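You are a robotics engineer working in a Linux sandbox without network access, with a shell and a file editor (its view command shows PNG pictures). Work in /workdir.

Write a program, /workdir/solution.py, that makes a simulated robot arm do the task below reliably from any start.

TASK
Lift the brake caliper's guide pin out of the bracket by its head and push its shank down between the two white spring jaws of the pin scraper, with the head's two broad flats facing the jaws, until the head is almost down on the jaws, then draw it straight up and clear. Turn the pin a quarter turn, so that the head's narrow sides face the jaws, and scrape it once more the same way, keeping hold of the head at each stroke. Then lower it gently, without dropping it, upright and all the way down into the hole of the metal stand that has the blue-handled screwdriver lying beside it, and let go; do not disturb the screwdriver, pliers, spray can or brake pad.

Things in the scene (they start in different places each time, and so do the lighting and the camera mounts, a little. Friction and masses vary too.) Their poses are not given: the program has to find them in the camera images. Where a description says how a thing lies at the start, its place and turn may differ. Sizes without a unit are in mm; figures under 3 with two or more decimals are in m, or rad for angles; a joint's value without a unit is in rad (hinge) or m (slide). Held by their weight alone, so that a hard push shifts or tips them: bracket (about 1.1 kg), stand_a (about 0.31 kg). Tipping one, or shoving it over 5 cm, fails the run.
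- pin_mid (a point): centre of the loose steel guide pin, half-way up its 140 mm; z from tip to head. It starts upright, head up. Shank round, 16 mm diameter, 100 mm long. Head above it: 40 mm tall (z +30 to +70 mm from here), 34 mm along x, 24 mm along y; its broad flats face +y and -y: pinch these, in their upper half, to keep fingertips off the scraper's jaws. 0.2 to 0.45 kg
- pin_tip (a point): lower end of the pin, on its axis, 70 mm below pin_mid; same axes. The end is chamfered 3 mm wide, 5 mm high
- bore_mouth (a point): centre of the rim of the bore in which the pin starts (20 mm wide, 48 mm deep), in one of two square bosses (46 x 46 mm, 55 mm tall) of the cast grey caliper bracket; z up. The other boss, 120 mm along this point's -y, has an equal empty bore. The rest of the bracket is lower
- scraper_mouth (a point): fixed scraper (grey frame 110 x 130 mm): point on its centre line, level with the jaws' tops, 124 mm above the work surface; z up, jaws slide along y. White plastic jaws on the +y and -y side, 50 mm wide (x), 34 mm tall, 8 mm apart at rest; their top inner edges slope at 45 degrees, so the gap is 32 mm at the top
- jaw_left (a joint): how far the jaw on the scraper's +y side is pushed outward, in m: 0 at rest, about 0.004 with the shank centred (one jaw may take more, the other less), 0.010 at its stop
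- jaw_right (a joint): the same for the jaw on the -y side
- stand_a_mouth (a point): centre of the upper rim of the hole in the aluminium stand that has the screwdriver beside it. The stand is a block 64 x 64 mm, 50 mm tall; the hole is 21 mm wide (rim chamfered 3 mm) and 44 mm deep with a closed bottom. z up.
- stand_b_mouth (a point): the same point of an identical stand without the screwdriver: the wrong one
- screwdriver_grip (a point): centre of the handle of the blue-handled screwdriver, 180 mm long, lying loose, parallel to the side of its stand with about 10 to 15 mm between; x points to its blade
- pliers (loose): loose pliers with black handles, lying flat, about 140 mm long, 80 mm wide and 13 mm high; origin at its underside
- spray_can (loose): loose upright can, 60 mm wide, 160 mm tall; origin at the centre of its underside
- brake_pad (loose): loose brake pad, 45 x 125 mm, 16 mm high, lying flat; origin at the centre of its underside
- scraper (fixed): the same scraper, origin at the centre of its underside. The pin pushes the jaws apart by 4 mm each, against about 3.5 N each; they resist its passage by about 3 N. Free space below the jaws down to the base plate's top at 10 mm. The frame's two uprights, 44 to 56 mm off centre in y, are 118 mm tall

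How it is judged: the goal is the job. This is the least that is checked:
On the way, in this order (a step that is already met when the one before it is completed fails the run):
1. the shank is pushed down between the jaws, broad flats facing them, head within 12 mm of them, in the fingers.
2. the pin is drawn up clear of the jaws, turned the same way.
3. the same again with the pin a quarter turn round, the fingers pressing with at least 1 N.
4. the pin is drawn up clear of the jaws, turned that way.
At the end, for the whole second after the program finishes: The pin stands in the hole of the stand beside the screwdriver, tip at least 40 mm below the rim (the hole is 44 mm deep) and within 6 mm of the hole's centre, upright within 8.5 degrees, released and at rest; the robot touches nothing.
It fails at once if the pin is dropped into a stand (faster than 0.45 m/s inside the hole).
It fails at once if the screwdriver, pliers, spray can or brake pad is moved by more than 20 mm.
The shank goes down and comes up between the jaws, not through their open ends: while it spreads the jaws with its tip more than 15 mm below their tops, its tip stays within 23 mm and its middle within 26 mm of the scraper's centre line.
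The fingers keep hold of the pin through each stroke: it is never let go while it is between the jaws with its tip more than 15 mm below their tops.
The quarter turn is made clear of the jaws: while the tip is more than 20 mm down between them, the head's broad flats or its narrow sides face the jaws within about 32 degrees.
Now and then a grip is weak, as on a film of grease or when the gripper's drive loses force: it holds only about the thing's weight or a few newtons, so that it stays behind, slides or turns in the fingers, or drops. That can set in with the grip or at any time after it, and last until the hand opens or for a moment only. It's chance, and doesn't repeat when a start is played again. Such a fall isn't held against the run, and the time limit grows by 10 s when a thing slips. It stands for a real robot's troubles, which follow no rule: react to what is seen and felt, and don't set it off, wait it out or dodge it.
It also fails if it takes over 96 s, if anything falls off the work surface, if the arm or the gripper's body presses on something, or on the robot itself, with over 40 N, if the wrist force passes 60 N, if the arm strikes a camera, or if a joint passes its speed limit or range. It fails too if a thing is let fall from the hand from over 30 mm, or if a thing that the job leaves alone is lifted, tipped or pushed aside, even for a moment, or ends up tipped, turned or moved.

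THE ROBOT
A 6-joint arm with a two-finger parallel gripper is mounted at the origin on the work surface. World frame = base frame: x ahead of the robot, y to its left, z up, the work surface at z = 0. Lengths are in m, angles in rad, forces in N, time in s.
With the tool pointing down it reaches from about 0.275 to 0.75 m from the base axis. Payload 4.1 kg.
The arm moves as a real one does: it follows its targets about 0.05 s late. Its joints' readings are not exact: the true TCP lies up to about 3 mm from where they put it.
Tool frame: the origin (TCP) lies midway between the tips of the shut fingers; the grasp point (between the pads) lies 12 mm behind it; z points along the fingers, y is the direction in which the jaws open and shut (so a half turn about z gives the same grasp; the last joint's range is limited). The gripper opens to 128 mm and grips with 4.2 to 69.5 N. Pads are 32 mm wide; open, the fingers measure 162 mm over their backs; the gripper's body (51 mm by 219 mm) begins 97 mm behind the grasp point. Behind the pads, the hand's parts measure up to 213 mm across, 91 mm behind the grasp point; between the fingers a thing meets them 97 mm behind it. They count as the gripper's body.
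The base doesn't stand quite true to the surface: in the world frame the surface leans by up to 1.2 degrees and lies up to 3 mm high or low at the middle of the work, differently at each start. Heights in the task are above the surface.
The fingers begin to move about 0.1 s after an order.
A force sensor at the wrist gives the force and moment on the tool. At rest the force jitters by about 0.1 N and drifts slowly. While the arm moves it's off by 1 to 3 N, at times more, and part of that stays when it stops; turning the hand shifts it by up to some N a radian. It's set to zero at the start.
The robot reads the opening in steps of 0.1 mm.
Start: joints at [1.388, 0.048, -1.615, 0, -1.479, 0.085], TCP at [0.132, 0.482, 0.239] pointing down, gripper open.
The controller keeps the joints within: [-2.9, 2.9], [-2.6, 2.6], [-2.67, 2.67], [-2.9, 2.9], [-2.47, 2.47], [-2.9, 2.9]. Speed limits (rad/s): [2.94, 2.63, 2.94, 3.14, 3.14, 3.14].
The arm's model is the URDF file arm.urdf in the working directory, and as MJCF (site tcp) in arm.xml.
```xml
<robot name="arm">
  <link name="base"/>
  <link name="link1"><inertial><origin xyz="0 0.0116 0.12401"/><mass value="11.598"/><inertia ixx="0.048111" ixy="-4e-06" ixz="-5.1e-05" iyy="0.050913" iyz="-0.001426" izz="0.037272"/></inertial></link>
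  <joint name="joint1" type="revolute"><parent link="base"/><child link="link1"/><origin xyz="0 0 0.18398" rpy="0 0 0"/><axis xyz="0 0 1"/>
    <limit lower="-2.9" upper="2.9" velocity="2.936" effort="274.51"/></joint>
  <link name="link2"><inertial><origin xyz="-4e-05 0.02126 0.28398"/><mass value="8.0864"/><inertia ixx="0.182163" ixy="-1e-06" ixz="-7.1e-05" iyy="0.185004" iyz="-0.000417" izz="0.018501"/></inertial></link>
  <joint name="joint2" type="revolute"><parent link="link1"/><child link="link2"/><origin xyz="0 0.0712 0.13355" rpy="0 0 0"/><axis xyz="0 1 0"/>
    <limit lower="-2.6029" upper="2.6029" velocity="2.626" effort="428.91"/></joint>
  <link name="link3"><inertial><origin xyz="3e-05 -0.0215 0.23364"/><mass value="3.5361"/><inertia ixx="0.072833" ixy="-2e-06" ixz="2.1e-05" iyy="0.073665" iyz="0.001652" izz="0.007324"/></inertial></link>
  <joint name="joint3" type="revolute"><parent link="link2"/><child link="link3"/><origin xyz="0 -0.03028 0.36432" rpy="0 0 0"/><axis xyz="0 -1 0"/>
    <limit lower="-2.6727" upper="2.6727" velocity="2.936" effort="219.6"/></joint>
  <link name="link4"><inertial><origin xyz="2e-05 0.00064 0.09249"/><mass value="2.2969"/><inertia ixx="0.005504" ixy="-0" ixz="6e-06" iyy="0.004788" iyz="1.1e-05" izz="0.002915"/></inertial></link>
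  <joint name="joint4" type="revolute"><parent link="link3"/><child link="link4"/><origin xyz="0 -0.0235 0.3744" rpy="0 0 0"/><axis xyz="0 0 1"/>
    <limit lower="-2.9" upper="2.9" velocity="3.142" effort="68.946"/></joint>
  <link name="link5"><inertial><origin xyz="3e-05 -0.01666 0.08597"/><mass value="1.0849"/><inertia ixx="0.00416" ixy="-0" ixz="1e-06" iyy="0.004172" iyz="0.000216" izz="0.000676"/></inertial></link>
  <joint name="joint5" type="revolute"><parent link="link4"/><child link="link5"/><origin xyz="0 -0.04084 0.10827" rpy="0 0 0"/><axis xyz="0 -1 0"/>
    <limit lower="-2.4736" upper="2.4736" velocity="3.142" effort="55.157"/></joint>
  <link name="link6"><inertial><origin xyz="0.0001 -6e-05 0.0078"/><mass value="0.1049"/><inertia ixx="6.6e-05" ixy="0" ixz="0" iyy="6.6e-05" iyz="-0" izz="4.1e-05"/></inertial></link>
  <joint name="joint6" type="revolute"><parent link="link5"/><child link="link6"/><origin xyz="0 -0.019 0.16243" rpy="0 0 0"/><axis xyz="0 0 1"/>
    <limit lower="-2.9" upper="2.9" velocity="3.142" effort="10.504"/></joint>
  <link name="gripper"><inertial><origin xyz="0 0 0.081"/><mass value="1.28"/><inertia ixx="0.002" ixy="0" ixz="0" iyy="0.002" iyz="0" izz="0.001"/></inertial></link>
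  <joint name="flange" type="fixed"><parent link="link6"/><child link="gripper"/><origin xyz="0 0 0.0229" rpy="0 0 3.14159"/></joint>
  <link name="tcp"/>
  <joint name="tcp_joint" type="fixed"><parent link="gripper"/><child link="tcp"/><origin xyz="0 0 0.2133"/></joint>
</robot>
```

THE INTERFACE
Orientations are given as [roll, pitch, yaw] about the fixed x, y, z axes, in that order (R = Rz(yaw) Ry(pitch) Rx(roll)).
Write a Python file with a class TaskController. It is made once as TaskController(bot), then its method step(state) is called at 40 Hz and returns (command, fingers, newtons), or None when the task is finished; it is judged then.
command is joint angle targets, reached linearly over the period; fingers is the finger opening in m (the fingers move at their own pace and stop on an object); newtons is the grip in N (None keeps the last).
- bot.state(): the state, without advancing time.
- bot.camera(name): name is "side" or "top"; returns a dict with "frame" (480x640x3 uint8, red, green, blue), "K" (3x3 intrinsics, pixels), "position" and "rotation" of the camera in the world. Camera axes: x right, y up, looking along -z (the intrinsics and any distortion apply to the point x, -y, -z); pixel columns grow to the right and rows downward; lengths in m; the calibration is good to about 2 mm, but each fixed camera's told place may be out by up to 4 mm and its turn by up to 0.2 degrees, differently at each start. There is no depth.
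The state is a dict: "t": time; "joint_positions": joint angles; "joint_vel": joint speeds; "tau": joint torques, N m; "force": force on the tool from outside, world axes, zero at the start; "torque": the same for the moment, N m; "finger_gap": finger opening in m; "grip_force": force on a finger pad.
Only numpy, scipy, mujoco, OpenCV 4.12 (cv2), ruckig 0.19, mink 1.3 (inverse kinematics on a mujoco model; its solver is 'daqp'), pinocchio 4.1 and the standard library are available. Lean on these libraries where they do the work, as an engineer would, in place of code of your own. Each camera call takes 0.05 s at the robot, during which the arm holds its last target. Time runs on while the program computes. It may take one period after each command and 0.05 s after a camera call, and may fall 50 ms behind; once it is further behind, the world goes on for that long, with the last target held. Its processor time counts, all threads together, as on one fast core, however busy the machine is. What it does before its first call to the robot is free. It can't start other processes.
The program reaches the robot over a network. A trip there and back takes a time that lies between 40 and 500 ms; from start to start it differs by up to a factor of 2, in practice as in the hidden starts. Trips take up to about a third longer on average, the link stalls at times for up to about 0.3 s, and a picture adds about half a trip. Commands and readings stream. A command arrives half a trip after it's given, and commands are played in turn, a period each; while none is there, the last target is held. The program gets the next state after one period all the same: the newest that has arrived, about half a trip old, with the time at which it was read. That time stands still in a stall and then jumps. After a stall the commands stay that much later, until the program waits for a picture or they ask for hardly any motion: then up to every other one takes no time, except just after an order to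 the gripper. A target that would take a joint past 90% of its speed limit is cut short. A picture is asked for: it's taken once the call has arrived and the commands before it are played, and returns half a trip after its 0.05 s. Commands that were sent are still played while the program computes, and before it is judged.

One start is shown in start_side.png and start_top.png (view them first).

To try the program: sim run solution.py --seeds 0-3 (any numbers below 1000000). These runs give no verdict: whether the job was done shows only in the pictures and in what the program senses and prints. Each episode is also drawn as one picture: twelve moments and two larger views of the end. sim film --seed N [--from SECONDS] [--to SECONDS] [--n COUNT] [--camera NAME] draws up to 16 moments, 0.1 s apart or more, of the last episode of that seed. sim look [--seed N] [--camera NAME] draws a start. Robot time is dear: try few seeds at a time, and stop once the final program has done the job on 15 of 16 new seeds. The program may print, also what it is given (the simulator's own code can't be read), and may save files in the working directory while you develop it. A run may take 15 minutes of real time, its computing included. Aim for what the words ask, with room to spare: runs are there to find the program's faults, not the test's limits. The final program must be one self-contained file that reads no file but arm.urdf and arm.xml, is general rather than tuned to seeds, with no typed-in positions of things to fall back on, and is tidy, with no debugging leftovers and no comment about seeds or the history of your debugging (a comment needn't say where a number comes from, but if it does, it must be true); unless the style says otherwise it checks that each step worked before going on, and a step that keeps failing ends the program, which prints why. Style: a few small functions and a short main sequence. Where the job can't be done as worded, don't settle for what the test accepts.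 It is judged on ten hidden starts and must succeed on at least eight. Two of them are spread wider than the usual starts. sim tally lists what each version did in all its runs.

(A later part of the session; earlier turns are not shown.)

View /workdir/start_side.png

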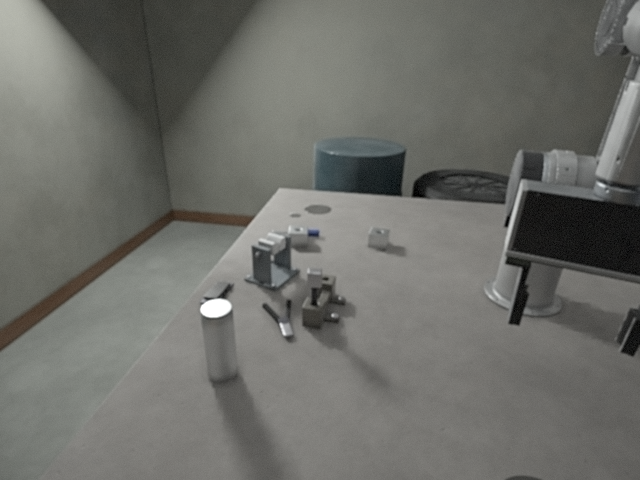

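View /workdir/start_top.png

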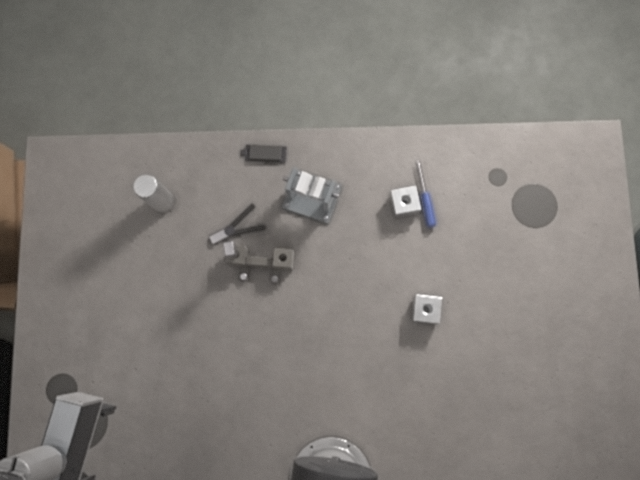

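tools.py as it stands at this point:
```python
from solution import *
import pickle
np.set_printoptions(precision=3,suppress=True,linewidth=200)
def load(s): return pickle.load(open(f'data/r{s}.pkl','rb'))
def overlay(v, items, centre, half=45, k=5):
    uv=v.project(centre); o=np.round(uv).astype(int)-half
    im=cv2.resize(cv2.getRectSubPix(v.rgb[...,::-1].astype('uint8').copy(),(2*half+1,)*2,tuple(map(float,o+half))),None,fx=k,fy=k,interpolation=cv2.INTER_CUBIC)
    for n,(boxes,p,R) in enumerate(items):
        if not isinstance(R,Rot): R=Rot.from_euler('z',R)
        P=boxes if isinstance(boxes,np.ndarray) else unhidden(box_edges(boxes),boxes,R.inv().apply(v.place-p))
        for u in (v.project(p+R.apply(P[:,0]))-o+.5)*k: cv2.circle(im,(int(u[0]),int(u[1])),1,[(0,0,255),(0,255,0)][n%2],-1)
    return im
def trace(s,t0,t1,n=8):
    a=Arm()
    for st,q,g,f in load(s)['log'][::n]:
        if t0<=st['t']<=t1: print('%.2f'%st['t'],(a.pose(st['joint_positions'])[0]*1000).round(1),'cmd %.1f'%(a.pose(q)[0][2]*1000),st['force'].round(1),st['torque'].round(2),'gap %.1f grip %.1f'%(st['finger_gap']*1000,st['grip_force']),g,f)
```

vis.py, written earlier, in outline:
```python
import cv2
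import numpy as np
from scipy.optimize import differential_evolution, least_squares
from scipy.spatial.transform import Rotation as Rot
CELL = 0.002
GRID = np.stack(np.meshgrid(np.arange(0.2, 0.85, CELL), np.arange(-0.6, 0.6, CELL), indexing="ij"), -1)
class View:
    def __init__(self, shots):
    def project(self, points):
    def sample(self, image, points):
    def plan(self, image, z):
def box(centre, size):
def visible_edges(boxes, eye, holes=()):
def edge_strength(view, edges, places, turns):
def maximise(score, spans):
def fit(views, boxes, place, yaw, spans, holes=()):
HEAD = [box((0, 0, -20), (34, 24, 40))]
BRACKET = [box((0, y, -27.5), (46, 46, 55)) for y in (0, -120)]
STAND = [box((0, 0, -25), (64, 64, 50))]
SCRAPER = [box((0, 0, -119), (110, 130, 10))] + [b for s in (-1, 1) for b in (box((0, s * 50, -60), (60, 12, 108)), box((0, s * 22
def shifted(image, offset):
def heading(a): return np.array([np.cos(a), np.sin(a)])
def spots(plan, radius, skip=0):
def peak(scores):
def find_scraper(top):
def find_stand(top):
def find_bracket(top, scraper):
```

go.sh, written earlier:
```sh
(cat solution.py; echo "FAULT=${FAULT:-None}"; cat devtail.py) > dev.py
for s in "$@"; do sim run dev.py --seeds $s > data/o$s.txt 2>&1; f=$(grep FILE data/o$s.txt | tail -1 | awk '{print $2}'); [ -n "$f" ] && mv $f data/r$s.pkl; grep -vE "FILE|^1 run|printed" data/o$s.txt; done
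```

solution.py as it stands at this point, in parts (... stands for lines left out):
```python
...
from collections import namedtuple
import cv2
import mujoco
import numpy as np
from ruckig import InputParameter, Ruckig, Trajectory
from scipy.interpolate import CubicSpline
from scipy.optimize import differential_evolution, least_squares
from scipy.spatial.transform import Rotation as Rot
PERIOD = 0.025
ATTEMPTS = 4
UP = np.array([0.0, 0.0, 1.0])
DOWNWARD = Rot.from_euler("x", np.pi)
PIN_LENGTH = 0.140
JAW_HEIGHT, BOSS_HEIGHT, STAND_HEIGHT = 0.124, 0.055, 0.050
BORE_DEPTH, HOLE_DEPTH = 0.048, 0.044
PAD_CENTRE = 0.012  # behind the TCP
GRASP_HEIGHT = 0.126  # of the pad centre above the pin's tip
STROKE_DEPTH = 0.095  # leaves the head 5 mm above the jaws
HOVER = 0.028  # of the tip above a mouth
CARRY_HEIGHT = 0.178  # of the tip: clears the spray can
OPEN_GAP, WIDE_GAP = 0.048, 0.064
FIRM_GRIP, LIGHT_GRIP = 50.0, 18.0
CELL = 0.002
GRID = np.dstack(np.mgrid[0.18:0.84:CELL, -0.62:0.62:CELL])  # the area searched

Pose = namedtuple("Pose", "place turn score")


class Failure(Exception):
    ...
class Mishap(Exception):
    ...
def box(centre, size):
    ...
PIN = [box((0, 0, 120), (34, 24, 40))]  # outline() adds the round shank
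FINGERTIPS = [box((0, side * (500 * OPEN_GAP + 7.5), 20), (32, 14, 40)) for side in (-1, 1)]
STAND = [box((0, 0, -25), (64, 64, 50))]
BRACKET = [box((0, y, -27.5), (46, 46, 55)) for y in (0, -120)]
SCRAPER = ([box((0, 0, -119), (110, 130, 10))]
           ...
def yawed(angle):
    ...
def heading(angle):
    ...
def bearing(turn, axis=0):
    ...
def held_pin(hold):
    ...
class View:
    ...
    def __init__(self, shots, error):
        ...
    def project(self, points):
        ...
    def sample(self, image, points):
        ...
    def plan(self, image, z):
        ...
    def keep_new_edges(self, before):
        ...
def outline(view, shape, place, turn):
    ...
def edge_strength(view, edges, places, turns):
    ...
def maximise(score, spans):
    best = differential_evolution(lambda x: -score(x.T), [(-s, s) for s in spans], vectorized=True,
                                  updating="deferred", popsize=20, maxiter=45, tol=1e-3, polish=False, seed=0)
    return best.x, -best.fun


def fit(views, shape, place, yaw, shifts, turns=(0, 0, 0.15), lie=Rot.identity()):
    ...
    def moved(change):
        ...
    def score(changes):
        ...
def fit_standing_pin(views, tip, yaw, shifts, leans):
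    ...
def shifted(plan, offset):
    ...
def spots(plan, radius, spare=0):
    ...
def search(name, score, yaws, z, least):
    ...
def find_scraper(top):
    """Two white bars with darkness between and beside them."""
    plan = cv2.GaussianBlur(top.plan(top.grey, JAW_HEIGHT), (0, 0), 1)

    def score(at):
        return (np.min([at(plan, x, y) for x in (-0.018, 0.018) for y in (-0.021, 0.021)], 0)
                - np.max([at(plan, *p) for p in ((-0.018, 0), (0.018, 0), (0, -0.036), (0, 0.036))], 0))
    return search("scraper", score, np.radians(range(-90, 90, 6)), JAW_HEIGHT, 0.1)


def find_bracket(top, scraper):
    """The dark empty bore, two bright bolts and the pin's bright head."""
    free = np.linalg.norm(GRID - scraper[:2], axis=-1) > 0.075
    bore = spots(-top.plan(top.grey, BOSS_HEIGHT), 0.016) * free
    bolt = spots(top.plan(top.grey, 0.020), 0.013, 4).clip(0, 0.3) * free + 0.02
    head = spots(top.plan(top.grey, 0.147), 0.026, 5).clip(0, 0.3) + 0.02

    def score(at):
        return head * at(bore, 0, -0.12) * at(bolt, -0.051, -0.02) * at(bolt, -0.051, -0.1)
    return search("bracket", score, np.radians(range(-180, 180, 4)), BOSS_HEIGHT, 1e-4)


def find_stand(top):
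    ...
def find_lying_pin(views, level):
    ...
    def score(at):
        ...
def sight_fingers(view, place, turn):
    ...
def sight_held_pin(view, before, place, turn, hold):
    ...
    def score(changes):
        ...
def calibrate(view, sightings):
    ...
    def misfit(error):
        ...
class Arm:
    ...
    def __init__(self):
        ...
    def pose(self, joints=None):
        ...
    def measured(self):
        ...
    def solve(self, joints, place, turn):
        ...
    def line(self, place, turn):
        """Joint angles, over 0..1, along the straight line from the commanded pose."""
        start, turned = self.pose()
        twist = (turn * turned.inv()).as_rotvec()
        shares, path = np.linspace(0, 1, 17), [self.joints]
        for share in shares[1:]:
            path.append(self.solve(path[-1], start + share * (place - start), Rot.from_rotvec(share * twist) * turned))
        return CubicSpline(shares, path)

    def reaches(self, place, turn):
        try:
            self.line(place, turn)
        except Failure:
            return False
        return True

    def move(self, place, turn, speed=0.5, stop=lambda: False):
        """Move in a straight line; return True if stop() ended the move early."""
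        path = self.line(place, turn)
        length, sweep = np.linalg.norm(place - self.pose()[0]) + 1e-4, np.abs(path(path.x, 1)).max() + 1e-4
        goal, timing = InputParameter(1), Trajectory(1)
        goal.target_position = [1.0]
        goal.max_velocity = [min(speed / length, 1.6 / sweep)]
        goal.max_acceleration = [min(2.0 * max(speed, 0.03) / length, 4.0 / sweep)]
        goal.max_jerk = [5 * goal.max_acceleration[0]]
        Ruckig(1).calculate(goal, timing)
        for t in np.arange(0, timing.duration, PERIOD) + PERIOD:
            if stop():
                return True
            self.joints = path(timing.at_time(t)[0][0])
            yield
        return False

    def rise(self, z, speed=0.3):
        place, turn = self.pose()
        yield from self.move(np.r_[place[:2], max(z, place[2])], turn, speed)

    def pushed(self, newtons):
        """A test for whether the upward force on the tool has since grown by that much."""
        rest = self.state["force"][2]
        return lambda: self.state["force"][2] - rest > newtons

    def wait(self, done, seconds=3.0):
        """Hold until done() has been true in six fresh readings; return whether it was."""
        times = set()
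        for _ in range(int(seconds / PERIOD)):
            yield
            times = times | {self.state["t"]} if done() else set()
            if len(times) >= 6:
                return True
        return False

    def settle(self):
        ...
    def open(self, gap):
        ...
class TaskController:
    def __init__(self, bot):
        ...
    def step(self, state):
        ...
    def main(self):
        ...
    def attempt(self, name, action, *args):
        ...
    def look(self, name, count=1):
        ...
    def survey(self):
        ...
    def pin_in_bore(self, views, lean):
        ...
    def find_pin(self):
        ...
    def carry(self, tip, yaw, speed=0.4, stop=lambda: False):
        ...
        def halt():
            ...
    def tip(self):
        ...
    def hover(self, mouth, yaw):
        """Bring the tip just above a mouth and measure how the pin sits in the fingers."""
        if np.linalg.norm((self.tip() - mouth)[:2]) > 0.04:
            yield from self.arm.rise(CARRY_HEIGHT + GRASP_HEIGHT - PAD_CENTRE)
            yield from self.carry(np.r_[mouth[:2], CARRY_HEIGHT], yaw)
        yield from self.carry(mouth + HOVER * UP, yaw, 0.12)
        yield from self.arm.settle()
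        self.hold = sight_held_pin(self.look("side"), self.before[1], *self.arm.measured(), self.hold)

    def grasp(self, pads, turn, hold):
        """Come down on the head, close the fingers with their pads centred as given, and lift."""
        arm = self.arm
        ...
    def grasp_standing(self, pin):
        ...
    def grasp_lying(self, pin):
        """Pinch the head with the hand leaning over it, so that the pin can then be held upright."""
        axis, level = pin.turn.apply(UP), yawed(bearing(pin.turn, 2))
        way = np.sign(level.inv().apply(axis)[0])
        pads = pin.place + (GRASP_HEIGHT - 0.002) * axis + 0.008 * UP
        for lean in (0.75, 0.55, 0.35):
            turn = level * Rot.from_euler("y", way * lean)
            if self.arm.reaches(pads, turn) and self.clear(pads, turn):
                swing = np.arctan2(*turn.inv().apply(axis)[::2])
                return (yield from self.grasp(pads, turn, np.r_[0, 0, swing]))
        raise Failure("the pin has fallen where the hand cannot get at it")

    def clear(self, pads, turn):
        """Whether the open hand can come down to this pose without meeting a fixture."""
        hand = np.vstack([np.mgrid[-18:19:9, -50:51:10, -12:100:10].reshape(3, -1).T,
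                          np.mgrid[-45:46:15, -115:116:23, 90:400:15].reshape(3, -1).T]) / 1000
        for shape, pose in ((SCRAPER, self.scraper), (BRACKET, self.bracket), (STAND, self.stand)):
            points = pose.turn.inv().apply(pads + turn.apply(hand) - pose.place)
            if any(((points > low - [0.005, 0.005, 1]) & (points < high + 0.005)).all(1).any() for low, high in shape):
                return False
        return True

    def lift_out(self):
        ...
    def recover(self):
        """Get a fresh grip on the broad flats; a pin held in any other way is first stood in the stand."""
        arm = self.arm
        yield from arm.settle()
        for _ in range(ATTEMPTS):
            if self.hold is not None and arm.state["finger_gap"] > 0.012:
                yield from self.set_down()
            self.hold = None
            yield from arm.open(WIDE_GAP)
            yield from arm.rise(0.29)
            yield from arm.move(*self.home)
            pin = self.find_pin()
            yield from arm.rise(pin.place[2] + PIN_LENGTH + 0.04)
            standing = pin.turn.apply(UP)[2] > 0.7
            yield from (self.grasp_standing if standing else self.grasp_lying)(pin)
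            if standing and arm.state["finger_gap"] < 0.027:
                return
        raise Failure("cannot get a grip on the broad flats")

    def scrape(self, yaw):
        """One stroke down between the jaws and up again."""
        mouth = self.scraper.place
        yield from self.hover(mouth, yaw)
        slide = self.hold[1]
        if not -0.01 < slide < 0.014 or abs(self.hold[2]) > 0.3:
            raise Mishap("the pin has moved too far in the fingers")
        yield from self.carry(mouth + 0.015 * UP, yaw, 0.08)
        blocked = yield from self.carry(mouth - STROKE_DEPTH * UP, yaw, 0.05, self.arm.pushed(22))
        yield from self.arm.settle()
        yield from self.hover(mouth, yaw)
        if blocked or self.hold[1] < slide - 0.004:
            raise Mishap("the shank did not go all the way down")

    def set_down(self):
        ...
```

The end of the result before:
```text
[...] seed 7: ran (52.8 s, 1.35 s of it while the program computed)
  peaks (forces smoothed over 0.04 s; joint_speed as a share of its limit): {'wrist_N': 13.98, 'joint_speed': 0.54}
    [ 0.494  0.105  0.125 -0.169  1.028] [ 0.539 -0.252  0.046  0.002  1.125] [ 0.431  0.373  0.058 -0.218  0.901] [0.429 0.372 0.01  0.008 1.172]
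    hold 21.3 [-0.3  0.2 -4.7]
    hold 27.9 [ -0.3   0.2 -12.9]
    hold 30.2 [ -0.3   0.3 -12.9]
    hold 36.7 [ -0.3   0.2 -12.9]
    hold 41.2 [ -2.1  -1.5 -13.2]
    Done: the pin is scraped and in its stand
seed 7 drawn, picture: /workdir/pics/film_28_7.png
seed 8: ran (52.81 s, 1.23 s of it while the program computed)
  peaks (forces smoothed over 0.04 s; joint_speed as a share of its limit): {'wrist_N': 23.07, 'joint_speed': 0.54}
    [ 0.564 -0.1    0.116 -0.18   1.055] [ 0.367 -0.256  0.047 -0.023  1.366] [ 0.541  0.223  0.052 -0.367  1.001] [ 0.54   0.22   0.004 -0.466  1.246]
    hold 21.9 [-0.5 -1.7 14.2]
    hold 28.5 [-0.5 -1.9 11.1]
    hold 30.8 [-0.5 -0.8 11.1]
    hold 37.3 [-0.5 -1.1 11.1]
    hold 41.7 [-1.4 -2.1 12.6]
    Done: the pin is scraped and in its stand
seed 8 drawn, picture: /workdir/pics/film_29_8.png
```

```bash
cd /workdir; cat > t5.py <<'E'
from tools import *
import vis
c0=pickle.load(open(f'data/s5.pkl','rb'))['top'][0]; R=[]
for s in list(range(12))+list(range(100,180)):
    sh=pickle.load(open(f'data/s{s}.pkl','rb'))['top'][:2] if s<100 else [{**c0,'frame':cv2.imread(f'looks/t{s}.png')[...,::-1]}]
    top=View(sh,np.zeros(6)); true=vis.find_scraper(vis.View(sh))[0]; near=np.linalg.norm(GRID-true[:2],axis=-1)<.015
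    plan = cv2.GaussianBlur(top.plan(top.grey, .124), (0, 0), 1); S=[]
    for yaw in np.radians(range(-90,90,6)):
        at=lambda x,y: shifted(plan, x * heading(yaw) + y * heading(yaw + np.pi / 2))
        white=np.min([at(x,y) for x in(-.018,0,.018) for y in(-.021,.021)],0)
        gap=np.max([at(x,0) for x in(-.018,0,.018)],0)
        sides=np.mean([at(x,y) for x in(-.018,0,.018) for y in(-.035,.035)],0)
        ends=np.mean([at(x,y) for x in(-.033,.033) for y in(-.021,.021)],0)
        S.append([np.minimum(white-gap,white-sides),np.minimum(white-gap,white-(sides+ends)/2),(white-gap).clip(0)*(white-sides).clip(0)*(white-ends).clip(0)])
    S=np.max(S,0); R.append([[m[near].max(),m[~near].max()/m[near].max()] for m in S])
R=np.array(R); print(R[...,0].min(0),np.sort(R[...,1],0)[-6:])
E
python3 t5.py
FAULT="(0,4.6,1.0,0.03,5)" bash go.sh 9; FAULT="(2,7.0,1.0,0.03,5)" bash go.sh 10; FAULT="(1,2.0,1.0,0.03,5)" bash go.sh 11
```

```text
[0.355 0.355 0.099] [[0.541 0.482 0.077]
 [0.572 0.522 0.079]
 [0.586 0.534 0.087]
 [0.639 0.542 0.089]
 [0.668 0.551 0.097]
 [0.675 0.62  0.099]]
seed 9: ran (53.51 s, 1.18 s of it while the program computed)
  peaks (forces smoothed over 0.04 s; joint_speed as a share of its limit): {'wrist_N': 15.07, 'joint_speed': 0.54}
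    [ 0.44  -0.128  0.116 -0.338  1.056] [ 0.645 -0.199  0.039  0.118  1.161] [0.55  0.203 0.048 0.299 0.793] [0.551 0.204 0.001 0.65  1.094]
    hold 22.2 [-0.1 -1.1 -2.8]
    hold 29.0 [-0.1 -1.7 -2.8]
    hold 31.4 [-0.1 -1.9 -2.8]
    hold 38.2 [-0.1 -2.3 -2.8]
    hold 42.8 [-0.   0.4 12.7]
    Done: the pin is scraped and in its stand
seed 9 drawn, picture: /workdir/pics/film_30_9.png
seed 10: ran (92.29 s, 4.14 s of it while the program computed)
  peaks (forces smoothed over 0.04 s; joint_speed as a share of its limit): {'wrist_N': 12.89, 'joint_speed': 0.55}
    [ 0.63   0.154  0.123 -0.117  0.959] [ 0.496 -0.369  0.046  0.167  1.217] [ 0.492  0.211  0.056 -0.399  0.938] [ 0.494  0.21   0.008 -0.034  1.142]
    hold 20.9 [-0.7  1.7  6.2]
    hold 27.4 [0.  0.9 5.3]
    hold 29.9 [ 0.  -0.6  5.3]
    34.8 s, the second stroke: the head slipped out of the fingers
    hold 40.6 [-0.1 12.6 11.7]
    found 52.9 [ 0.499  -0.3732  0.0042] [-0.0203  0.0213  0.9996] 0.03227293001105669 1.0068219246095276
    hold 69.4 [  0.    0.3 -19.6]
    hold 76.0 [  0.    0.3 -19.6]
    hold 81.0 [ -0.8   1.3 -11.5]
    Done: the pin is scraped and in its stand
seed 10 drawn, picture: /workdir/pics/film_31_10.png
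seed 11: ran (29.62 s, 4.12 s of it while the program computed)
  peaks (forces smoothed over 0.04 s; joint_speed as a share of its limit): {'wrist_N': 5.42, 'joint_speed': 0.54}
    [ 0.617 -0.039  0.118  0.015  1.013] [ 0.428 -0.412  0.044  0.1    1.222] [ 0.45   0.417  0.045 -0.008  0.756] [ 0.449  0.418 -0.003 -0.295  1.184]
    20.0 s, the first stroke: the head slipped out of the fingers
    21.0 s, the first stroke: the head slipped out of the fingers
    found 24.1 [ 0.5413  0.0786 -0.0031] [-0.0098 -0.9972  0.0744] -0.009846058761187715 1.1653907776458574
    Stopped: the pin has fallen where the hand cannot get at it
seed 11 drawn, picture: /workdir/pics/film_32_11.png
```

View /workdir/pics/film_32_11.png

```bash
cd /workdir; python3 -c "
from tools import *
trace(8,11,53,16)
d=load(8); i=np.argmax([np.linalg.norm(l[0]['force']) for l in d['log']]); print(d['log'][i][0])" | cut -c1-120
```

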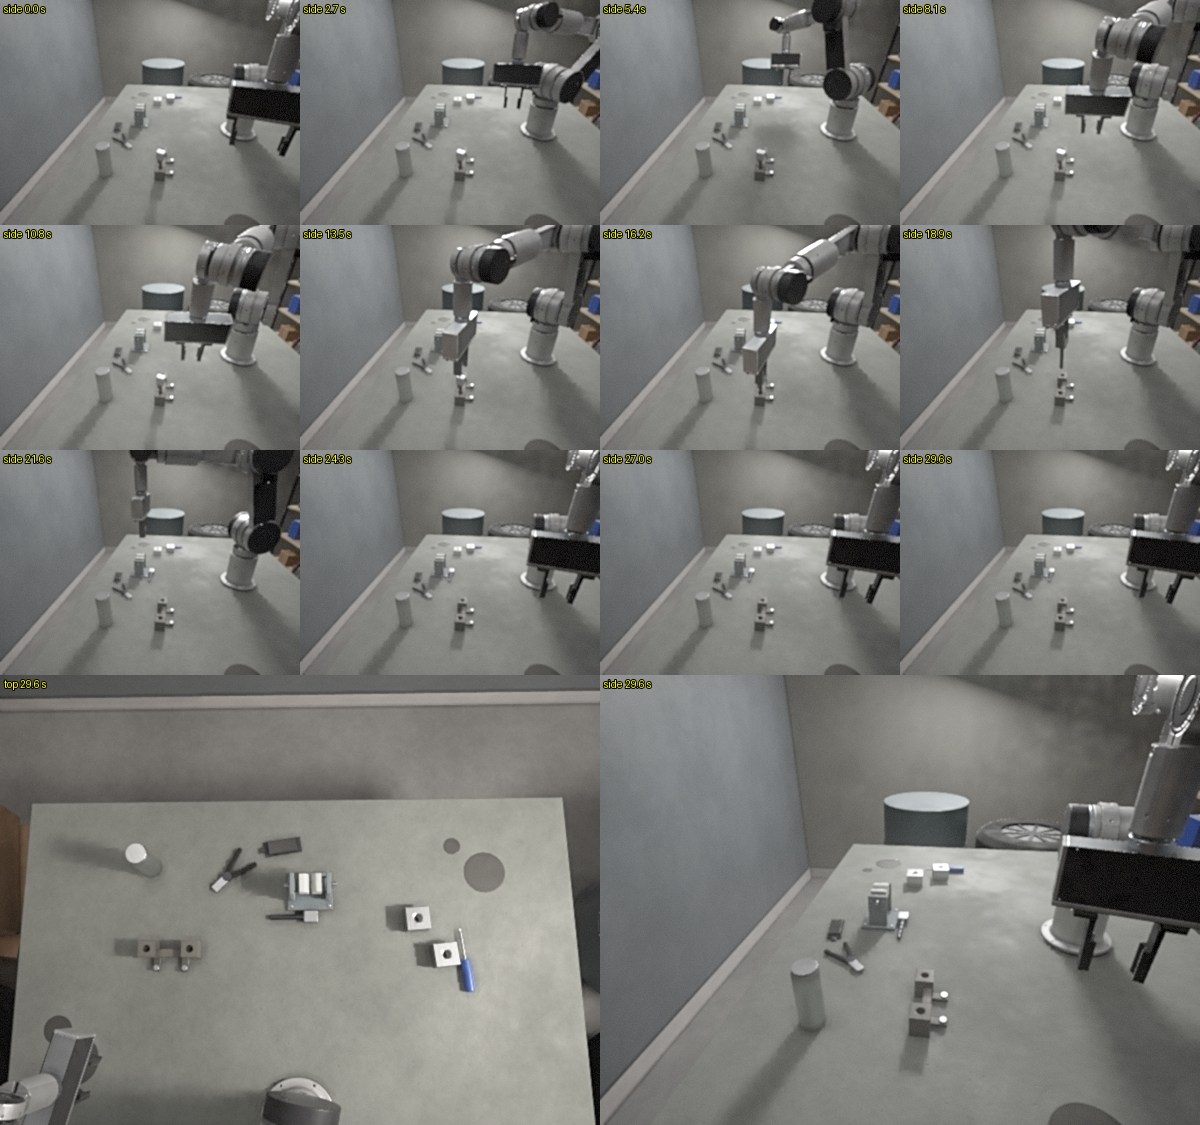

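```text
11.38 [330.3 359.7 199.9] cmd 198.8 [0.5 0.1 0.1] [0.39 0.01 0.01] gap 48.0 grip 0.0 0.048 50.0
11.78 [357.7 341.7 198.8] cmd 194.4 [-0.5  0.7  1.4] [ 0.38  0.02 -0.02] gap 48.0 grip 0.0 0.048 50.0
12.18 [440.7 286.7 194.1] cmd 189.7 [-1.2  2.7  1.4] [ 0.17 -0.12 -0.03] gap 48.0 grip 0.0 0.048 50.0
12.60 [523.4 231.4 189.1] cmd 188.0 [ 0.1 -0.  -1. ] [-0.05 -0.1  -0.02] gap 48.0 grip 0.0 0.048 50.0
12.98 [540.8 221.2 188. ] cmd 184.1 [-0.2  1.7 -0.3] [-0.01 -0.   -0.01] gap 48.0 grip 0.0 0.048 50.0
13.38 [540.5 222.5 181. ] cmd 164.0 [-0.8  1.7  0.4] [-0.01 -0.   -0.01] gap 48.0 grip 0.0 0.048 50.0
13.79 [540.1 222.3 156.8] cmd 140.1 [-0.2  2.1  0.5] [ 0.    0.01 -0.02] gap 48.0 grip 0.0 0.048 50.0
14.19 [540.3 222.4 133.2] cmd 121.2 [0.  1.6 0.4] [ 0.01 -0.01 -0.01] gap 48.0 grip 0.0 0.048 50.0
14.60 [540.4 222.2 118.7] cmd 118.2 [ 0.2  1.9 -0. ] [ 0.01  0.02 -0.01] gap 48.0 grip 0.0 0.048 50.0
14.96 [540.5 222.3 118.3] cmd 118.2 [ 0.1  1.5 -0. ] [ 0.    0.   -0.01] gap 48.0 grip 0.0 0.0 50.0
15.41 [540.5 222.3 118.3] cmd 118.2 [-2.8 -5.7  2.3] [-1.03  0.08 -0.06] gap 23.8 grip 40.1 0.0 50.0
15.78 [540.5 222.3 118.2] cmd 120.3 [-0.4  0.8  2.2] [-0.21  0.21 -0.03] gap 23.8 grip 49.9 0.0 50.0
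16.18 [539.4 221.8 121.9] cmd 135.6 [-0.   1.7 -4.5] [ 0.02  0.01 -0.02] gap 23.8 grip 49.9 0.0 50.0
16.59 [540.6 222.4 142.6] cmd 155.6 [-0.2  1.  -3.5] [ 0.01 -0.   -0.03] gap 23.8 grip 49.9 0.0 50.0
17.01 [540.5 222.3 162.9] cmd 171.0 [ 0.1  1.4 -3.4] [ 0.    0.   -0.02] gap 23.8 grip 49.9 0.0 50.0
17.41 [540.5 222.3 172.8] cmd 173.2 [ 0.4  1.7 -3.7] [-0.01  0.01 -0.02] gap 23.8 grip 49.9 0.0 50.0
17.78 [540.4 222.3 173.1] cmd 173.2 [-0.1  1.8 -4.1] [-0.   -0.   -0.02] gap 23.8 grip 49.9 0.0 50.0
18.18 [540.1 222.1 173.4] cmd 201.1 [ 0.2  1.9 -4. ] [ 0.02 -0.01 -0.02] gap 23.8 grip 49.9 0.0 50.0
18.58 [540.3 222.1 225.6] cmd 277.5 [ 1.4  2.  -3.3] [ 0.   -0.01 -0.01] gap 23.8 grip 49.9 0.0 50.0
18.99 [541.9 222.9 290.7] cmd 292.0 [-0.3  1.6 -1.9] [ 0.01 -0.   -0.01] gap 23.8 grip 49.9 0.0 50.0
19.39 [539.9 217.3 290.2] cmd 292.0 [ 0.6  2.7 -2.8] [ 0.09  0.03 -0.  ] gap 23.8 grip 49.9 0.0 50.0
19.80 [546.6 121.4 291.7] cmd 292.0 [-0.3  3.1 -3.2] [ 0.1   0.   -0.03] gap 23.8 grip 49.9 0.0 50.0
20.21 [557.9 -38.1 292.7] cmd 292.0 [-0.   0.5 -4.6] [-0.18  0.01 -0.02] gap 23.8 grip 49.9 0.0 50.0
20.52 [563.1 -98.6 291.3] cmd 291.3 [-0.8  0.3 -4.6] [-0.19 -0.01 -0.01] gap 23.8 grip 49.9 0.0 50.0
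20.97 [563.8 -98.7 292.1] cmd 270.8 [-0.3  1.4 -3.4] [-0.   -0.01 -0.02] gap 23.8 grip 49.9 0.0 50.0
21.41 [563.3 -99.1 268.9] cmd 257.7 [-0.1  1.4 -4.2] [-0.01 -0.   -0.02] gap 23.8 grip 49.9 0.0 50.0
21.81 [563.8 -99.5 257.7] cmd 257.7 [-0.1  1.4 -3.5] [-0.01 -0.   -0.03] gap 23.8 grip 49.9 0.0 50.0
22.49 [564.  -99.4 257.9] cmd 253.6 [-0.4  1.2 -3.6] [ 0.01  0.01 -0.  ] gap 23.8 grip 49.9 0.0 50.0
22.90 [563.9 -99.4 248.5] cmd 243.2 [-0.3  1.4 -3.8] [ 0.01  0.05 -0.01] gap 23.8 grip 49.9 0.0 50.0
23.29 [564.5 -99.7 243.1] cmd 241.3 [-0.1  1.6 -3.8] [ 0.01  0.04 -0.03] gap 23.8 grip 49.9 0.0 50.0
23.69 [565.2 -99.7 238.8] cmd 226.8 [-0.4  1.6 -3.4] [ 0.02  0.03 -0.02] gap 23.8 grip 49.9 0.0 50.0
24.10 [564.9 -99.7 220.6] cmd 206.8 [-0.2  1.5  3. ] [ 0.2   0.06 -0.02] gap 23.8 grip 49.9 0.0 50.0
24.51 [564.5 -99.7 199.7] cmd 186.8 [ 0.4  2.  -2.5] [ 0.16 -0.11 -0.03] gap 23.8 grip 49.9 0.0 50.0
24.91 [564.6 -99.7 181. ] cmd 166.8 [-0.2  2.  -1.6] [ 0.16 -0.02 -0.01] gap 23.8 grip 49.9 0.0 50.0
25.30 [564.7 -99.7 161.6] cmd 146.9 [ 0.3  2.2 -1.4] [ 0.18 -0.02 -0.03] gap 23.8 grip 49.9 0.0 50.0
25.71 [564.6 -99.7 141.5] cmd 134.0 [ 0.4  2.4 -1.9] [ 0.16 -0.01 -0.01] gap 23.8 grip 49.9 0.0 50.0
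26.06 [564.6 -99.6 133.3] cmd 133.0 [-0.3  2.  -1.6] [ 0.17  0.07 -0.01] gap 23.8 grip 49.9 0.0 50.0
26.50 [564.7 -99.6 133.1] cmd 134.1 [-1.3  2.2 -1.9] [ 0.22  0.28 -0.01] gap 23.8 grip 49.9 0.0 50.0
26.90 [563.7 -99.4 135.6] cmd 160.4 [-0.3  2.7 -6.2] [ 0.15 -0.04 -0.01] gap 23.8 grip 49.9 0.0 50.0
27.28 [565.  -99.6 172.3] cmd 208.0 [ 0.   2.1 -6.3] [ 0.11  0.03 -0.01] gap 23.8 grip 49.9 0.0 50.0
27.70 [564.8 -99.6 221.8] cmd 248.1 [-0.7  1.4 -1.8] [ 0.08  0.01 -0.01] gap 23.8 grip 49.9 0.0 50.0
28.10 [565.  -99.6 253.7] cmd 256.0 [-0.8  0.8 -3.6] [ 0.01  0.04 -0.02] gap 23.8 grip 49.9 0.0 50.0
28.83 [564.6 -99.5 255.9] cmd 256.0 [-0.3  1.4 -3.8] [-0.    0.03 -0.01] gap 23.8 grip 49.9 0.0 50.0
29.25 [564.6 -99.6 255.9] cmd 256.0 [-0.6  1.1 -4. ] [-0.    0.04 -0.03] gap 23.8 grip 49.9 0.0 50.0
29.64 [564.5 -99.8 256.7] cmd 255.9 [-0.6  0.4 -4.8] [-0.01  0.03 -0.  ] gap 23.8 grip 49.9 0.0 50.0
30.02 [564.3 -99.6 256.7] cmd 255.8 [-0.7 -0.9 -2.4] [-0.03  0.02  0.  ] gap 23.8 grip 49.9 0.0 50.0
30.44 [564.2 -99.4 256.5] cmd 255.8 [ 0.   0.5 -3.4] [-0.01 -0.    0.01] gap 23.8 grip 49.9 0.0 50.0
31.16 [564.1 -98.9 255.9] cmd 255.8 [ 0.2  0.1 -4.1] [-0.04  0.    0.  ] gap 23.8 grip 49.9 0.0 50.0
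31.56 [564.3 -99.  255.5] cmd 247.4 [ 0.7 -0.1 -3.3] [-0.02  0.03  0.02] gap 23.8 grip 49.9 0.0 50.0
31.97 [563.7 -98.9 244.6] cmd 243.9 [ 0.3  0.5 -4.4] [-0.03  0.01  0.01] gap 23.8 grip 49.9 0.0 50.0
32.38 [564.5 -99.  243.4] cmd 236.8 [ 0.2  0.1 -3.1] [-0.02  0.   -0.  ] gap 23.8 grip 49.9 0.0 50.0
32.77 [564.3 -98.9 232.6] cmd 217.7 [ 1.1 -1.3 -3.1] [-0.04 -0.    0.  ] gap 23.8 grip 49.9 0.0 50.0
33.17 [564.3 -98.9 212.6] cmd 197.8 [ 0.5 -0.3 -1.9] [-0.22 -0.01 -0.  ] gap 23.8 grip 49.9 0.0 50.0
33.58 [564.1 -98.9 191.6] cmd 177.8 [ 0.6  0.1 -1.5] [-0.22  0.05  0.  ] gap 23.8 grip 49.9 0.0 50.0
33.97 [564.1 -99.  172.5] cmd 157.8 [ 0.2 -0.5 -1.4] [-0.2   0.04  0.  ] gap 23.8 grip 49.9 0.0 50.0
34.38 [564.1 -99.  152.1] cmd 139.5 [-0.  -0.7 -2.5] [-0.19  0.04 -0.  ] gap 23.8 grip 49.9 0.0 50.0
34.77 [563.9 -98.9 136.2] cmd 134.0 [-0.2 -0.2 -1.7] [-0.2   0.05 -0.01] gap 23.8 grip 49.9 0.0 50.0
35.17 [564.1 -98.9 134. ] cmd 134.0 [-0.4 -0.5 -1.8] [-0.18  0.19  0.  ] gap 23.8 grip 49.9 0.0 50.0
35.58 [564.1 -98.9 134. ] cmd 143.4 [-0.8 -0.3 -1.9] [-0.13  0.31  0.02] gap 23.8 grip 49.9 0.0 50.0
35.96 [563.5 -98.8 150. ] cmd 184.9 [ 0.7 -1.2 -7.3] [-0.22  0.07  0.  ] gap 23.8 grip 49.9 0.0 50.0
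36.38 [564.5 -98.9 199.3] cmd 232.2 [ 0.9 -0.4 -5.4] [-0.29  0.03  0.02] gap 23.8 grip 49.9 0.0 50.0
36.77 [564.9 -98.8 244. ] cmd 256.3 [ 0.7 -0.6 -3.6] [-0.05 -0.    0.  ] gap 23.8 grip 49.9 0.0 50.0
37.17 [564.  -98.8 256.6] cmd 257.0 [ 0.1  0.  -4.1] [-0.03  0.01  0.  ] gap 23.8 grip 49.9 0.0 50.0
37.91 [564.  -98.9 256.8] cmd 264.4 [ 0.1 -0.1 -4.2] [-0.03  0.01  0.  ] gap 23.8 grip 49.9 0.0 50.0
38.28 [563.5 -98.8 272.5] cmd 291.8 [-0.1  0.5 -3.6] [-0.03  0.01 -0.  ] gap 23.8 grip 49.9 0.0 50.0
38.73 [563.9 -98.8 292.2] cmd 291.9 [ 0.3  0.1 -4.4] [-0.03  0.    0.  ] gap 23.8 grip 49.9 0.0 50.0
39.12 [ 525.  -129.1  289.3] cmd 291.4 [ 2.9  1.5 -3.6] [ 0.11 -0.15  0.  ] gap 23.8 grip 49.9 0.0 50.0
39.52 [ 420.  -211.9  290.5] cmd 290.9 [ 0.3 -1.5 -5.9] [-0.1   0.17 -0.02] gap 23.8 grip 49.9 0.0 50.0
39.80 [ 371.8 -252.1  291.5] cmd 289.8 [-2.7  0.6 -3.7] [-0.12  0.15 -0.03] gap 23.8 grip 49.9 0.0 50.0
40.31 [ 368.3 -256.2  289.5] cmd 263.5 [ 0.1  1.3 -3.3] [-0.01  0.03 -0.01] gap 23.8 grip 49.9 0.0 50.0
40.72 [ 367.6 -256.3  258.3] cmd 216.3 [-0.2  1.1 -4.1] [-0.01  0.03 -0.04] gap 23.8 grip 49.9 0.0 50.0
41.12 [ 367.3 -256.2  209.7] cmd 188.9 [-0.7  1.1 -4. ] [-0.01  0.02 -0.01] gap 23.8 grip 49.9 0.0 50.0
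41.50 [ 367.6 -256.3  188.2] cmd 187.6 [-0.  1. -4.] [ 0.01  0.03 -0.01] gap 23.8 grip 49.9 0.0 50.0
42.23 [ 367.8 -256.4  187.7] cmd 186.7 [-1.3  0.3 -3.5] [-0.02  0.17 -0.01] gap 24.0 grip 17.9 0.0 18.0
42.64 [ 368.  -256.6  184.6] cmd 176.0 [ 0.   1.2 -3.6] [ 0.    0.04 -0.02] gap 24.0 grip 18.0 0.0 18.0
43.01 [ 367.6 -256.1  174.2] cmd 170.6 [-0.6  1.8 -4.2] [ 0.04  0.11 -0.02] gap 24.0 grip 18.0 0.0 18.0
43.42 [ 368.1 -256.3  170.2] cmd 170.6 [-0.2  1.  -3.8] [-0.02  0.03 -0.01] gap 24.0 grip 18.0 0.0 18.0
43.83 [ 368.4 -256.3  170.4] cmd 168.7 [-0.3  1.3 -3.7] [-0.    0.03 -0.01] gap 24.0 grip 18.0 0.0 18.0
44.24 [ 368.9 -256.5  167.1] cmd 161.0 [-0.3  1.3 -4.1] [ 0.    0.03 -0.02] gap 24.0 grip 18.0 0.0 18.0
44.64 [ 368.6 -256.4  158.6] cmd 153.0 [ 0.4  1.5 -3.5] [-0.01  0.04 -0.02] gap 24.0 grip 18.0 0.0 18.0
45.03 [ 368.6 -256.4  150.7] cmd 145.0 [-0.9  1.3 -3.3] [ 0.01  0.04 -0.01] gap 24.0 grip 18.0 0.0 18.0
45.41 [ 368.5 -256.4  143.3] cmd 137.1 [-0.7  1.4 -3.6] [-0.01  0.04 -0.01] gap 24.0 grip 18.0 0.0 18.0
45.84 [ 368.5 -256.4  134.6] cmd 129.8 [-0.5  1.  -3.4] [ 0.    0.05 -0.01] gap 24.0 grip 18.0 0.0 18.0
46.23 [ 368.4 -256.3  128.7] cmd 128.6 [ 0.2  1.4 -4. ] [ 0.02  0.03 -0.02] gap 24.0 grip 18.0 0.0 18.0
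46.62 [ 368.8 -256.5  128.5] cmd 126.5 [-0.2  1.5 -3.5] [-0.01  0.04 -0.02] gap 24.0 grip 18.0 0.0 18.0
47.01 [ 368.6 -256.3  126. ] cmd 124.1 [-0.1  1.2 -3.5] [-0.    0.04 -0.01] gap 24.0 grip 18.0 0.0 18.0
47.42 [ 368.4 -256.2  124. ] cmd 121.7 [-0.1  1.2 -3.8] [ 0.01  0.01 -0.  ] gap 24.0 grip 18.0 0.0 18.0
47.84 [ 368.5 -256.3  121.8] cmd 119.3 [ 0.1  1.2 -3.7] [ 0.    0.03 -0.03] gap 24.0 grip 18.0 0.0 18.0
48.25 [ 368.5 -256.3  119.4] cmd 116.9 [-0.2  1.1 -3.3] [-0.02  0.04 -0.01] gap 24.0 grip 18.0 0.0 18.0
48.64 [ 369.1 -256.6  118.7] cmd 118.7 [-3.1  3.9 19. ] [0.99 0.9  0.  ] gap 24.0 grip 18.0 0.0 18.0
49.02 [ 369.1 -256.7  118.8] cmd 118.9 [-0.2  2.   4.9] [ 0.41  0.   -0.02] gap 24.0 grip 18.0 0.0 18.0
49.41 [ 368.9 -256.6  118.9] cmd 118.9 [0.8 1.4 0.9] [ 0.04 -0.31 -0.02] gap 24.0 grip 18.0 0.064 18.0
49.84 [ 368.5 -256.3  118.8] cmd 118.9 [-0.1  1.3  0.1] [-0.    0.02 -0.01] gap 63.9 grip 0.0 0.064 18.0
50.23 [ 368.3 -256.2  119. ] cmd 135.2 [-0.3  1.4  0.1] [-0.01 -0.   -0.02] gap 64.1 grip 0.0 0.064 18.0
50.64 [ 368.2 -256.1  138.8] cmd 188.7 [-0.3  0.5 -1.2] [-0.02 -0.   -0.02] gap 64.1 grip 0.0 0.064 18.0
51.05 [ 369.6 -256.8  196.7] cmd 219.1 [-0.6  0.6  0.7] [-0.01  0.01 -0.02] gap 64.1 grip 0.0 0.064 18.0
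{'t': 48.8167, 'joint_positions': array([-0.519, -0.03 , -1.947,  0.007, -1.21 , -0.521]), 'joint_vel': array([ 0.   ,
```

```bash
cd /workdir; python3 - <<'E'
s=open('solution.py').read()
def sub(a,b,new):
    global s
    i=s.index(a); j=s.index(b,i) if b else len(s); s=s[:i]+new+s[j:]
def rep(a,b):
    global s
    assert a in s,a
    s=s.replace(a,b)
sub("        return (np.min([at(plan","\n\ndef find_bracket",'''        white = np.min([at(plan, x, y) for x in (-0.018, 0, 0.018) for y in (-0.021, 0.021)], 0)
        gap = np.max([at(plan, x, 0) for x in (-0.018, 0, 0.018)], 0)
        sides = np.mean([at(plan, x, y) for x in (-0.018, 0, 0.018) for y in (-0.035, 0.035)], 0)
        ends = np.mean([at(plan, x, y) for x in (-0.033, 0.033) for y in (-0.021, 0.021)], 0)
        return (white - [gap, sides, ends]).clip(0).prod(0)
    return search("scraper", score, np.radians(range(-90, 90, 6)), JAW_HEIGHT, 0.005)
''')
rep("between and beside them","between and around them")
sub("    best = differential","    return best.x",'''    best = differential_evolution(lambda x: -score(x.T), [(-span, span) for span in spans],
                                  popsize=72 // np.count_nonzero(spans), maxiter=45, tol=1e-3,
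                                  vectorized=True, updating="deferred", polish=False, seed=0)
''')
sub('''        """Joint angles, over''','        return CubicSpline','''        """Joint angles, over 0..1, from the commanded pose: even in radius, height and angle about the base."""
        start, turned = self.pose()
        twist = (turn * turned.inv()).as_rotvec()
        ends = [(np.hypot(x, y), np.arctan2(y, x), z) for x, y, z in (start, place)]
        shares, path = np.linspace(0, 1, 17), [self.joints]
        for share, (radius, angle, z) in zip(shares[1:], np.linspace(*ends, len(shares))[1:]):
            waypoint = np.r_[radius * heading(angle), z]
            path.append(self.solve(path[-1], waypoint, Rot.from_rotvec(share * twist) * turned))
''')
rep("def line(","def path("); rep("self.line(","self.path("); rep("Move in a straight line;","Move the TCP to a pose;")
rep("50.0, 18.0","50.0, 14.0")
rep("self.arm.reaches(pads, turn) and self.clear(pads, turn)","self.has_room(pads, turn)")
sub("    def clear(","        hand = np","""    def has_room(self, pads, turn):
        \"\"\"Whether the open hand can come down to this pose, clear of the fixtures and the robot's base.\"\"\"
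""")
rep('''                return False
        return True

    def lift_out''','''                return False
        wrist = pads + turn.apply(0.39 * UP)
        return np.hypot(*wrist[:2]) > 0.25 and self.arm.reaches(pads, turn)

    def lift_out''')
rep("arm.rise(0.29)","arm.rise(max(arm.pose()[0][2] + 0.01, CARRY_HEIGHT + 0.03))")
sub("        yield from self.carry(mouth + 0.015",None,'''        for drag in (4.2, 22):  # high drag once past the jaws' slopes may be a slipping grip: come up and look
            jammed, dragging = self.arm.pushed(22), self.arm.pushed(drag)
            stopped = yield from self.carry(mouth - STROKE_DEPTH * UP, yaw, 0.05,
                                            lambda: jammed() or (dragging() and self.tip()[2] < mouth[2] - 0.027))
            yield from self.arm.settle()
            yield from self.hover(mouth, yaw)
            if self.hold[1] < slide - 0.004:
                raise Mishap("the pin was pushed up in the fingers")
            if not stopped:
                return
        raise Mishap("the shank does not go down between the jaws")

    def lower(self, tip, yaw, speed, touching):
        """Lower the pin towards a place; return True if it comes to bear on something on the way."""
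        while (yield from self.carry(tip, yaw, speed, touching)):
            if (yield from self.arm.wait(touching, 0.8, 12)):
                return True
        return False

    def set_down(self):
        """Lower the pin until the bottom of the stand's hole is felt, let go and withdraw."""
        arm = self.arm
        pads, swing = self.stand.place + (GRASP_HEIGHT - HOLE_DEPTH) * UP, held_pin(self.hold)[1]
        yaws = (0, 0.6, -0.6, 2.5, -2.5, 1.2, -1.2, 1.8, -1.8)
        yaw = next((yaw for yaw in yaws if self.has_room(pads, yawed(yaw) * swing.inv())), None)
        if yaw is None:
            raise Failure("there is no room for the hand at the stand")
        for offset in ((0, 0), (0, 0.006), (0, -0.006), (0.006, 0), (-0.006, 0)):
            mouth = self.stand.place + np.r_[offset, 0]
            yield from self.hover(mouth, yaw)
            arm.grip = LIGHT_GRIP  # the pin gives way if it meets the rim
            touching = arm.pushed(3.5)
            if not (yield from self.lower(mouth - 0.03 * UP, yaw, 0.022, touching)):
                break
        else:
            raise Failure("the pin does not go into the stand's hole")
        if not (yield from self.lower(mouth - (HOLE_DEPTH + 0.016) * UP, yaw, 0.006, touching)):
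            raise Mishap("the bottom of the hole was not felt")
        yield from arm.move(*arm.measured(), 0.1)
        yield from arm.open(WIDE_GAP)
        self.hold = None
        yield from arm.rise(CARRY_HEIGHT + 0.02, 0.15)
''')
rep('''def wait(self, done, seconds=3.0):
        """Hold until done() has been true in six fresh readings;''','''def wait(self, done, seconds=3.0, readings=6):
        """Hold until done() has been true in that many fresh readings in a row;''')
rep(">= 6:",">= readings:")
rep('''*self.arm.measured(), self.hold)
''','''*self.arm.measured(), self.hold)
        if np.linalg.norm((self.tip() - mouth)[:2]) > 0.001:
            yield from self.carry(mouth + 0.02 * UP, yaw, 0.1)
            yield from self.arm.settle()
''')
open('solution.py','w').write(s)
E
FAULT="(1,1.8,1.0,0.03,5)" bash go.sh 12;  FAULT="(1,8.6,1.0,0.03,5)" bash go.sh 13; bash go.sh 14 15 16 17
```

```text
seed 12: ran (26.83 s, 2.92 s of it while the program computed)
  peaks (forces smoothed over 0.04 s; joint_speed as a share of its limit): {'wrist_N': 7.79, 'joint_speed': 0.52}
    [0.688 0.075 0.122 0.038 0.953] [ 0.556 -0.285  0.053 -0.019  0.989] [0.364 0.319 0.048 0.052 0.874] [ 0.364  0.321 -0.002 -0.212  1.194]
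    17.9 s, the first stroke: the head slipped out of the fingers
    19.0 s, the first stroke: the head slipped out of the fingers
    found 22.4 [0.6431 0.165  0.0106] [0.7061 0.7004 0.1042] -0.7894273859180703 0.9000506796055947
    Stopped: the pin has fallen where the hand cannot get at it
seed 12 drawn, picture: /workdir/pics/film_33_12.png
seed 13: ran (72.81 s, 3.14 s of it while the program computed)
  peaks (forces smoothed over 0.04 s; joint_speed as a share of its limit): {'wrist_N': 31.71, 'joint_speed': 0.52}
    [0.653 0.051 0.119 0.235 0.991] [ 0.583 -0.356  0.045 -0.044  0.948] [0.4   0.363 0.056 0.166 0.834] [ 0.401  0.363  0.007 -0.211  1.366]
    hold 19.5 [-0.  -0.7 11.8]
    24.5 s, the first stroke: the head slipped out of the fingers
    26.1 s, the first stroke: the head slipped out of the fingers
    found 29.8 [0.6771 0.0577 0.011 ] [-0.1736 -0.0427  0.9839] 0.32977263777666566 0.756704471176666
    hold 43.4 [-2.9 -2.1 12.6]
    hold 50.0 [-4.2 -2.2 11.5]
    hold 52.0 [-4.2 -2.1 11.5]
    hold 57.8 [-4.2 -2.  11.5]
    hold 62.6 [-4.7 -1.5 12.1]
    Done: the pin is scraped and in its stand
seed 13 drawn, picture: /workdir/pics/film_34_13.png
seed 14: ran (50.44 s, 1.23 s of it while the program computed)
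  peaks (forces smoothed over 0.04 s; joint_speed as a share of its limit): {'wrist_N': 5.54, 'joint_speed': 0.53}
    [ 0.61   0.123  0.121 -0.356  1.011] [ 0.414 -0.244  0.044  0.024  1.082] [0.385 0.38  0.048 0.58  0.894] [ 0.386  0.381 -0.001  0.832  1.085]
    hold 21.7 [  0.   -1.9 -13.8]
    hold 27.3 [ -0.1  -3.  -11.9]
    hold 29.9 [ -0.1  -1.9 -11.9]
    hold 36.0 [ -0.1  -1.5 -11.9]
    hold 40.8 [-0.  -3.7 -5.6]
    Done: the pin is scraped and in its stand
seed 14 drawn, picture: /workdir/pics/film_35_14.png
seed 15: ran (50.47 s, 1.25 s of it while the program computed)
  peaks (forces smoothed over 0.04 s; joint_speed as a share of its limit): {'wrist_N': 13.22, 'joint_speed': 0.52}
    [0.545 0.125 0.12  0.257 1.01 ] [ 0.478 -0.308  0.041  0.145  1.106] [ 0.408  0.357  0.053 -0.286  0.773] [ 0.41   0.359  0.006 -0.337  1.195]
    hold 20.8 [-0.5 -1.2 10.6]
    hold 26.2 [ 0.2 -1.8 10.3]
    hold 28.5 [ 0.2 -2.5 10.3]
    hold 34.6 [ 0.2 -2.8 10.3]
    hold 41.0 [-1.7 -3.2 12.8]
    Done: the pin is scraped and in its stand
seed 15 drawn, picture: /workdir/pics/film_36_15.png
seed 16: ran (47.03 s, 1.22 s of it while the program computed)
  peaks (forces smoothed over 0.04 s; joint_speed as a share of its limit): {'wrist_N': 10.97, 'joint_speed': 0.52}
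    [0.576 0.123 0.122 0.173 0.978] [ 0.579 -0.151  0.047  0.194  1.035] [ 0.48   0.348  0.054 -0.207  0.758] [0.48  0.346 0.004 0.092 0.944]
    hold 18.9 [-0.   0.5  0. ]
    hold 24.7 [0.1 0.  1. ]
    hold 26.9 [ 0.1 -0.2  1. ]
    hold 32.8 [ 0.1 -0.3  1. ]
    hold 37.4 [-0.3 -1.3  1.6]
    Done: the pin is scraped and in its stand
seed 16 drawn, picture: /workdir/pics/film_37_16.png
seed 17: ran (49.8 s, 1.24 s of it while the program computed)
  peaks (forces smoothed over 0.04 s; joint_speed as a share of its limit): {'wrist_N': 14.15, 'joint_speed': 0.52}
    [ 0.535 -0.083  0.118  0.09   1.015] [ 0.43  -0.268  0.043 -0.158  1.302] [ 0.48   0.332  0.06  -0.013  0.873] [0.482 0.33  0.01  0.059 1.162]
    hold 20.6 [ -1.   -4.7 -10.1]
    hold 27.2 [-1.4 -1.6 -5.4]
    hold 29.1 [-1.4 -5.4 -5.4]
    hold 35.2 [-1.4 -4.7 -5.4]
    hold 39.9 [-1.7 -2.2 -5.5]
    Done: the pin is scraped and in its stand
seed 17 drawn, picture: /workdir/pics/film_38_17.png
```

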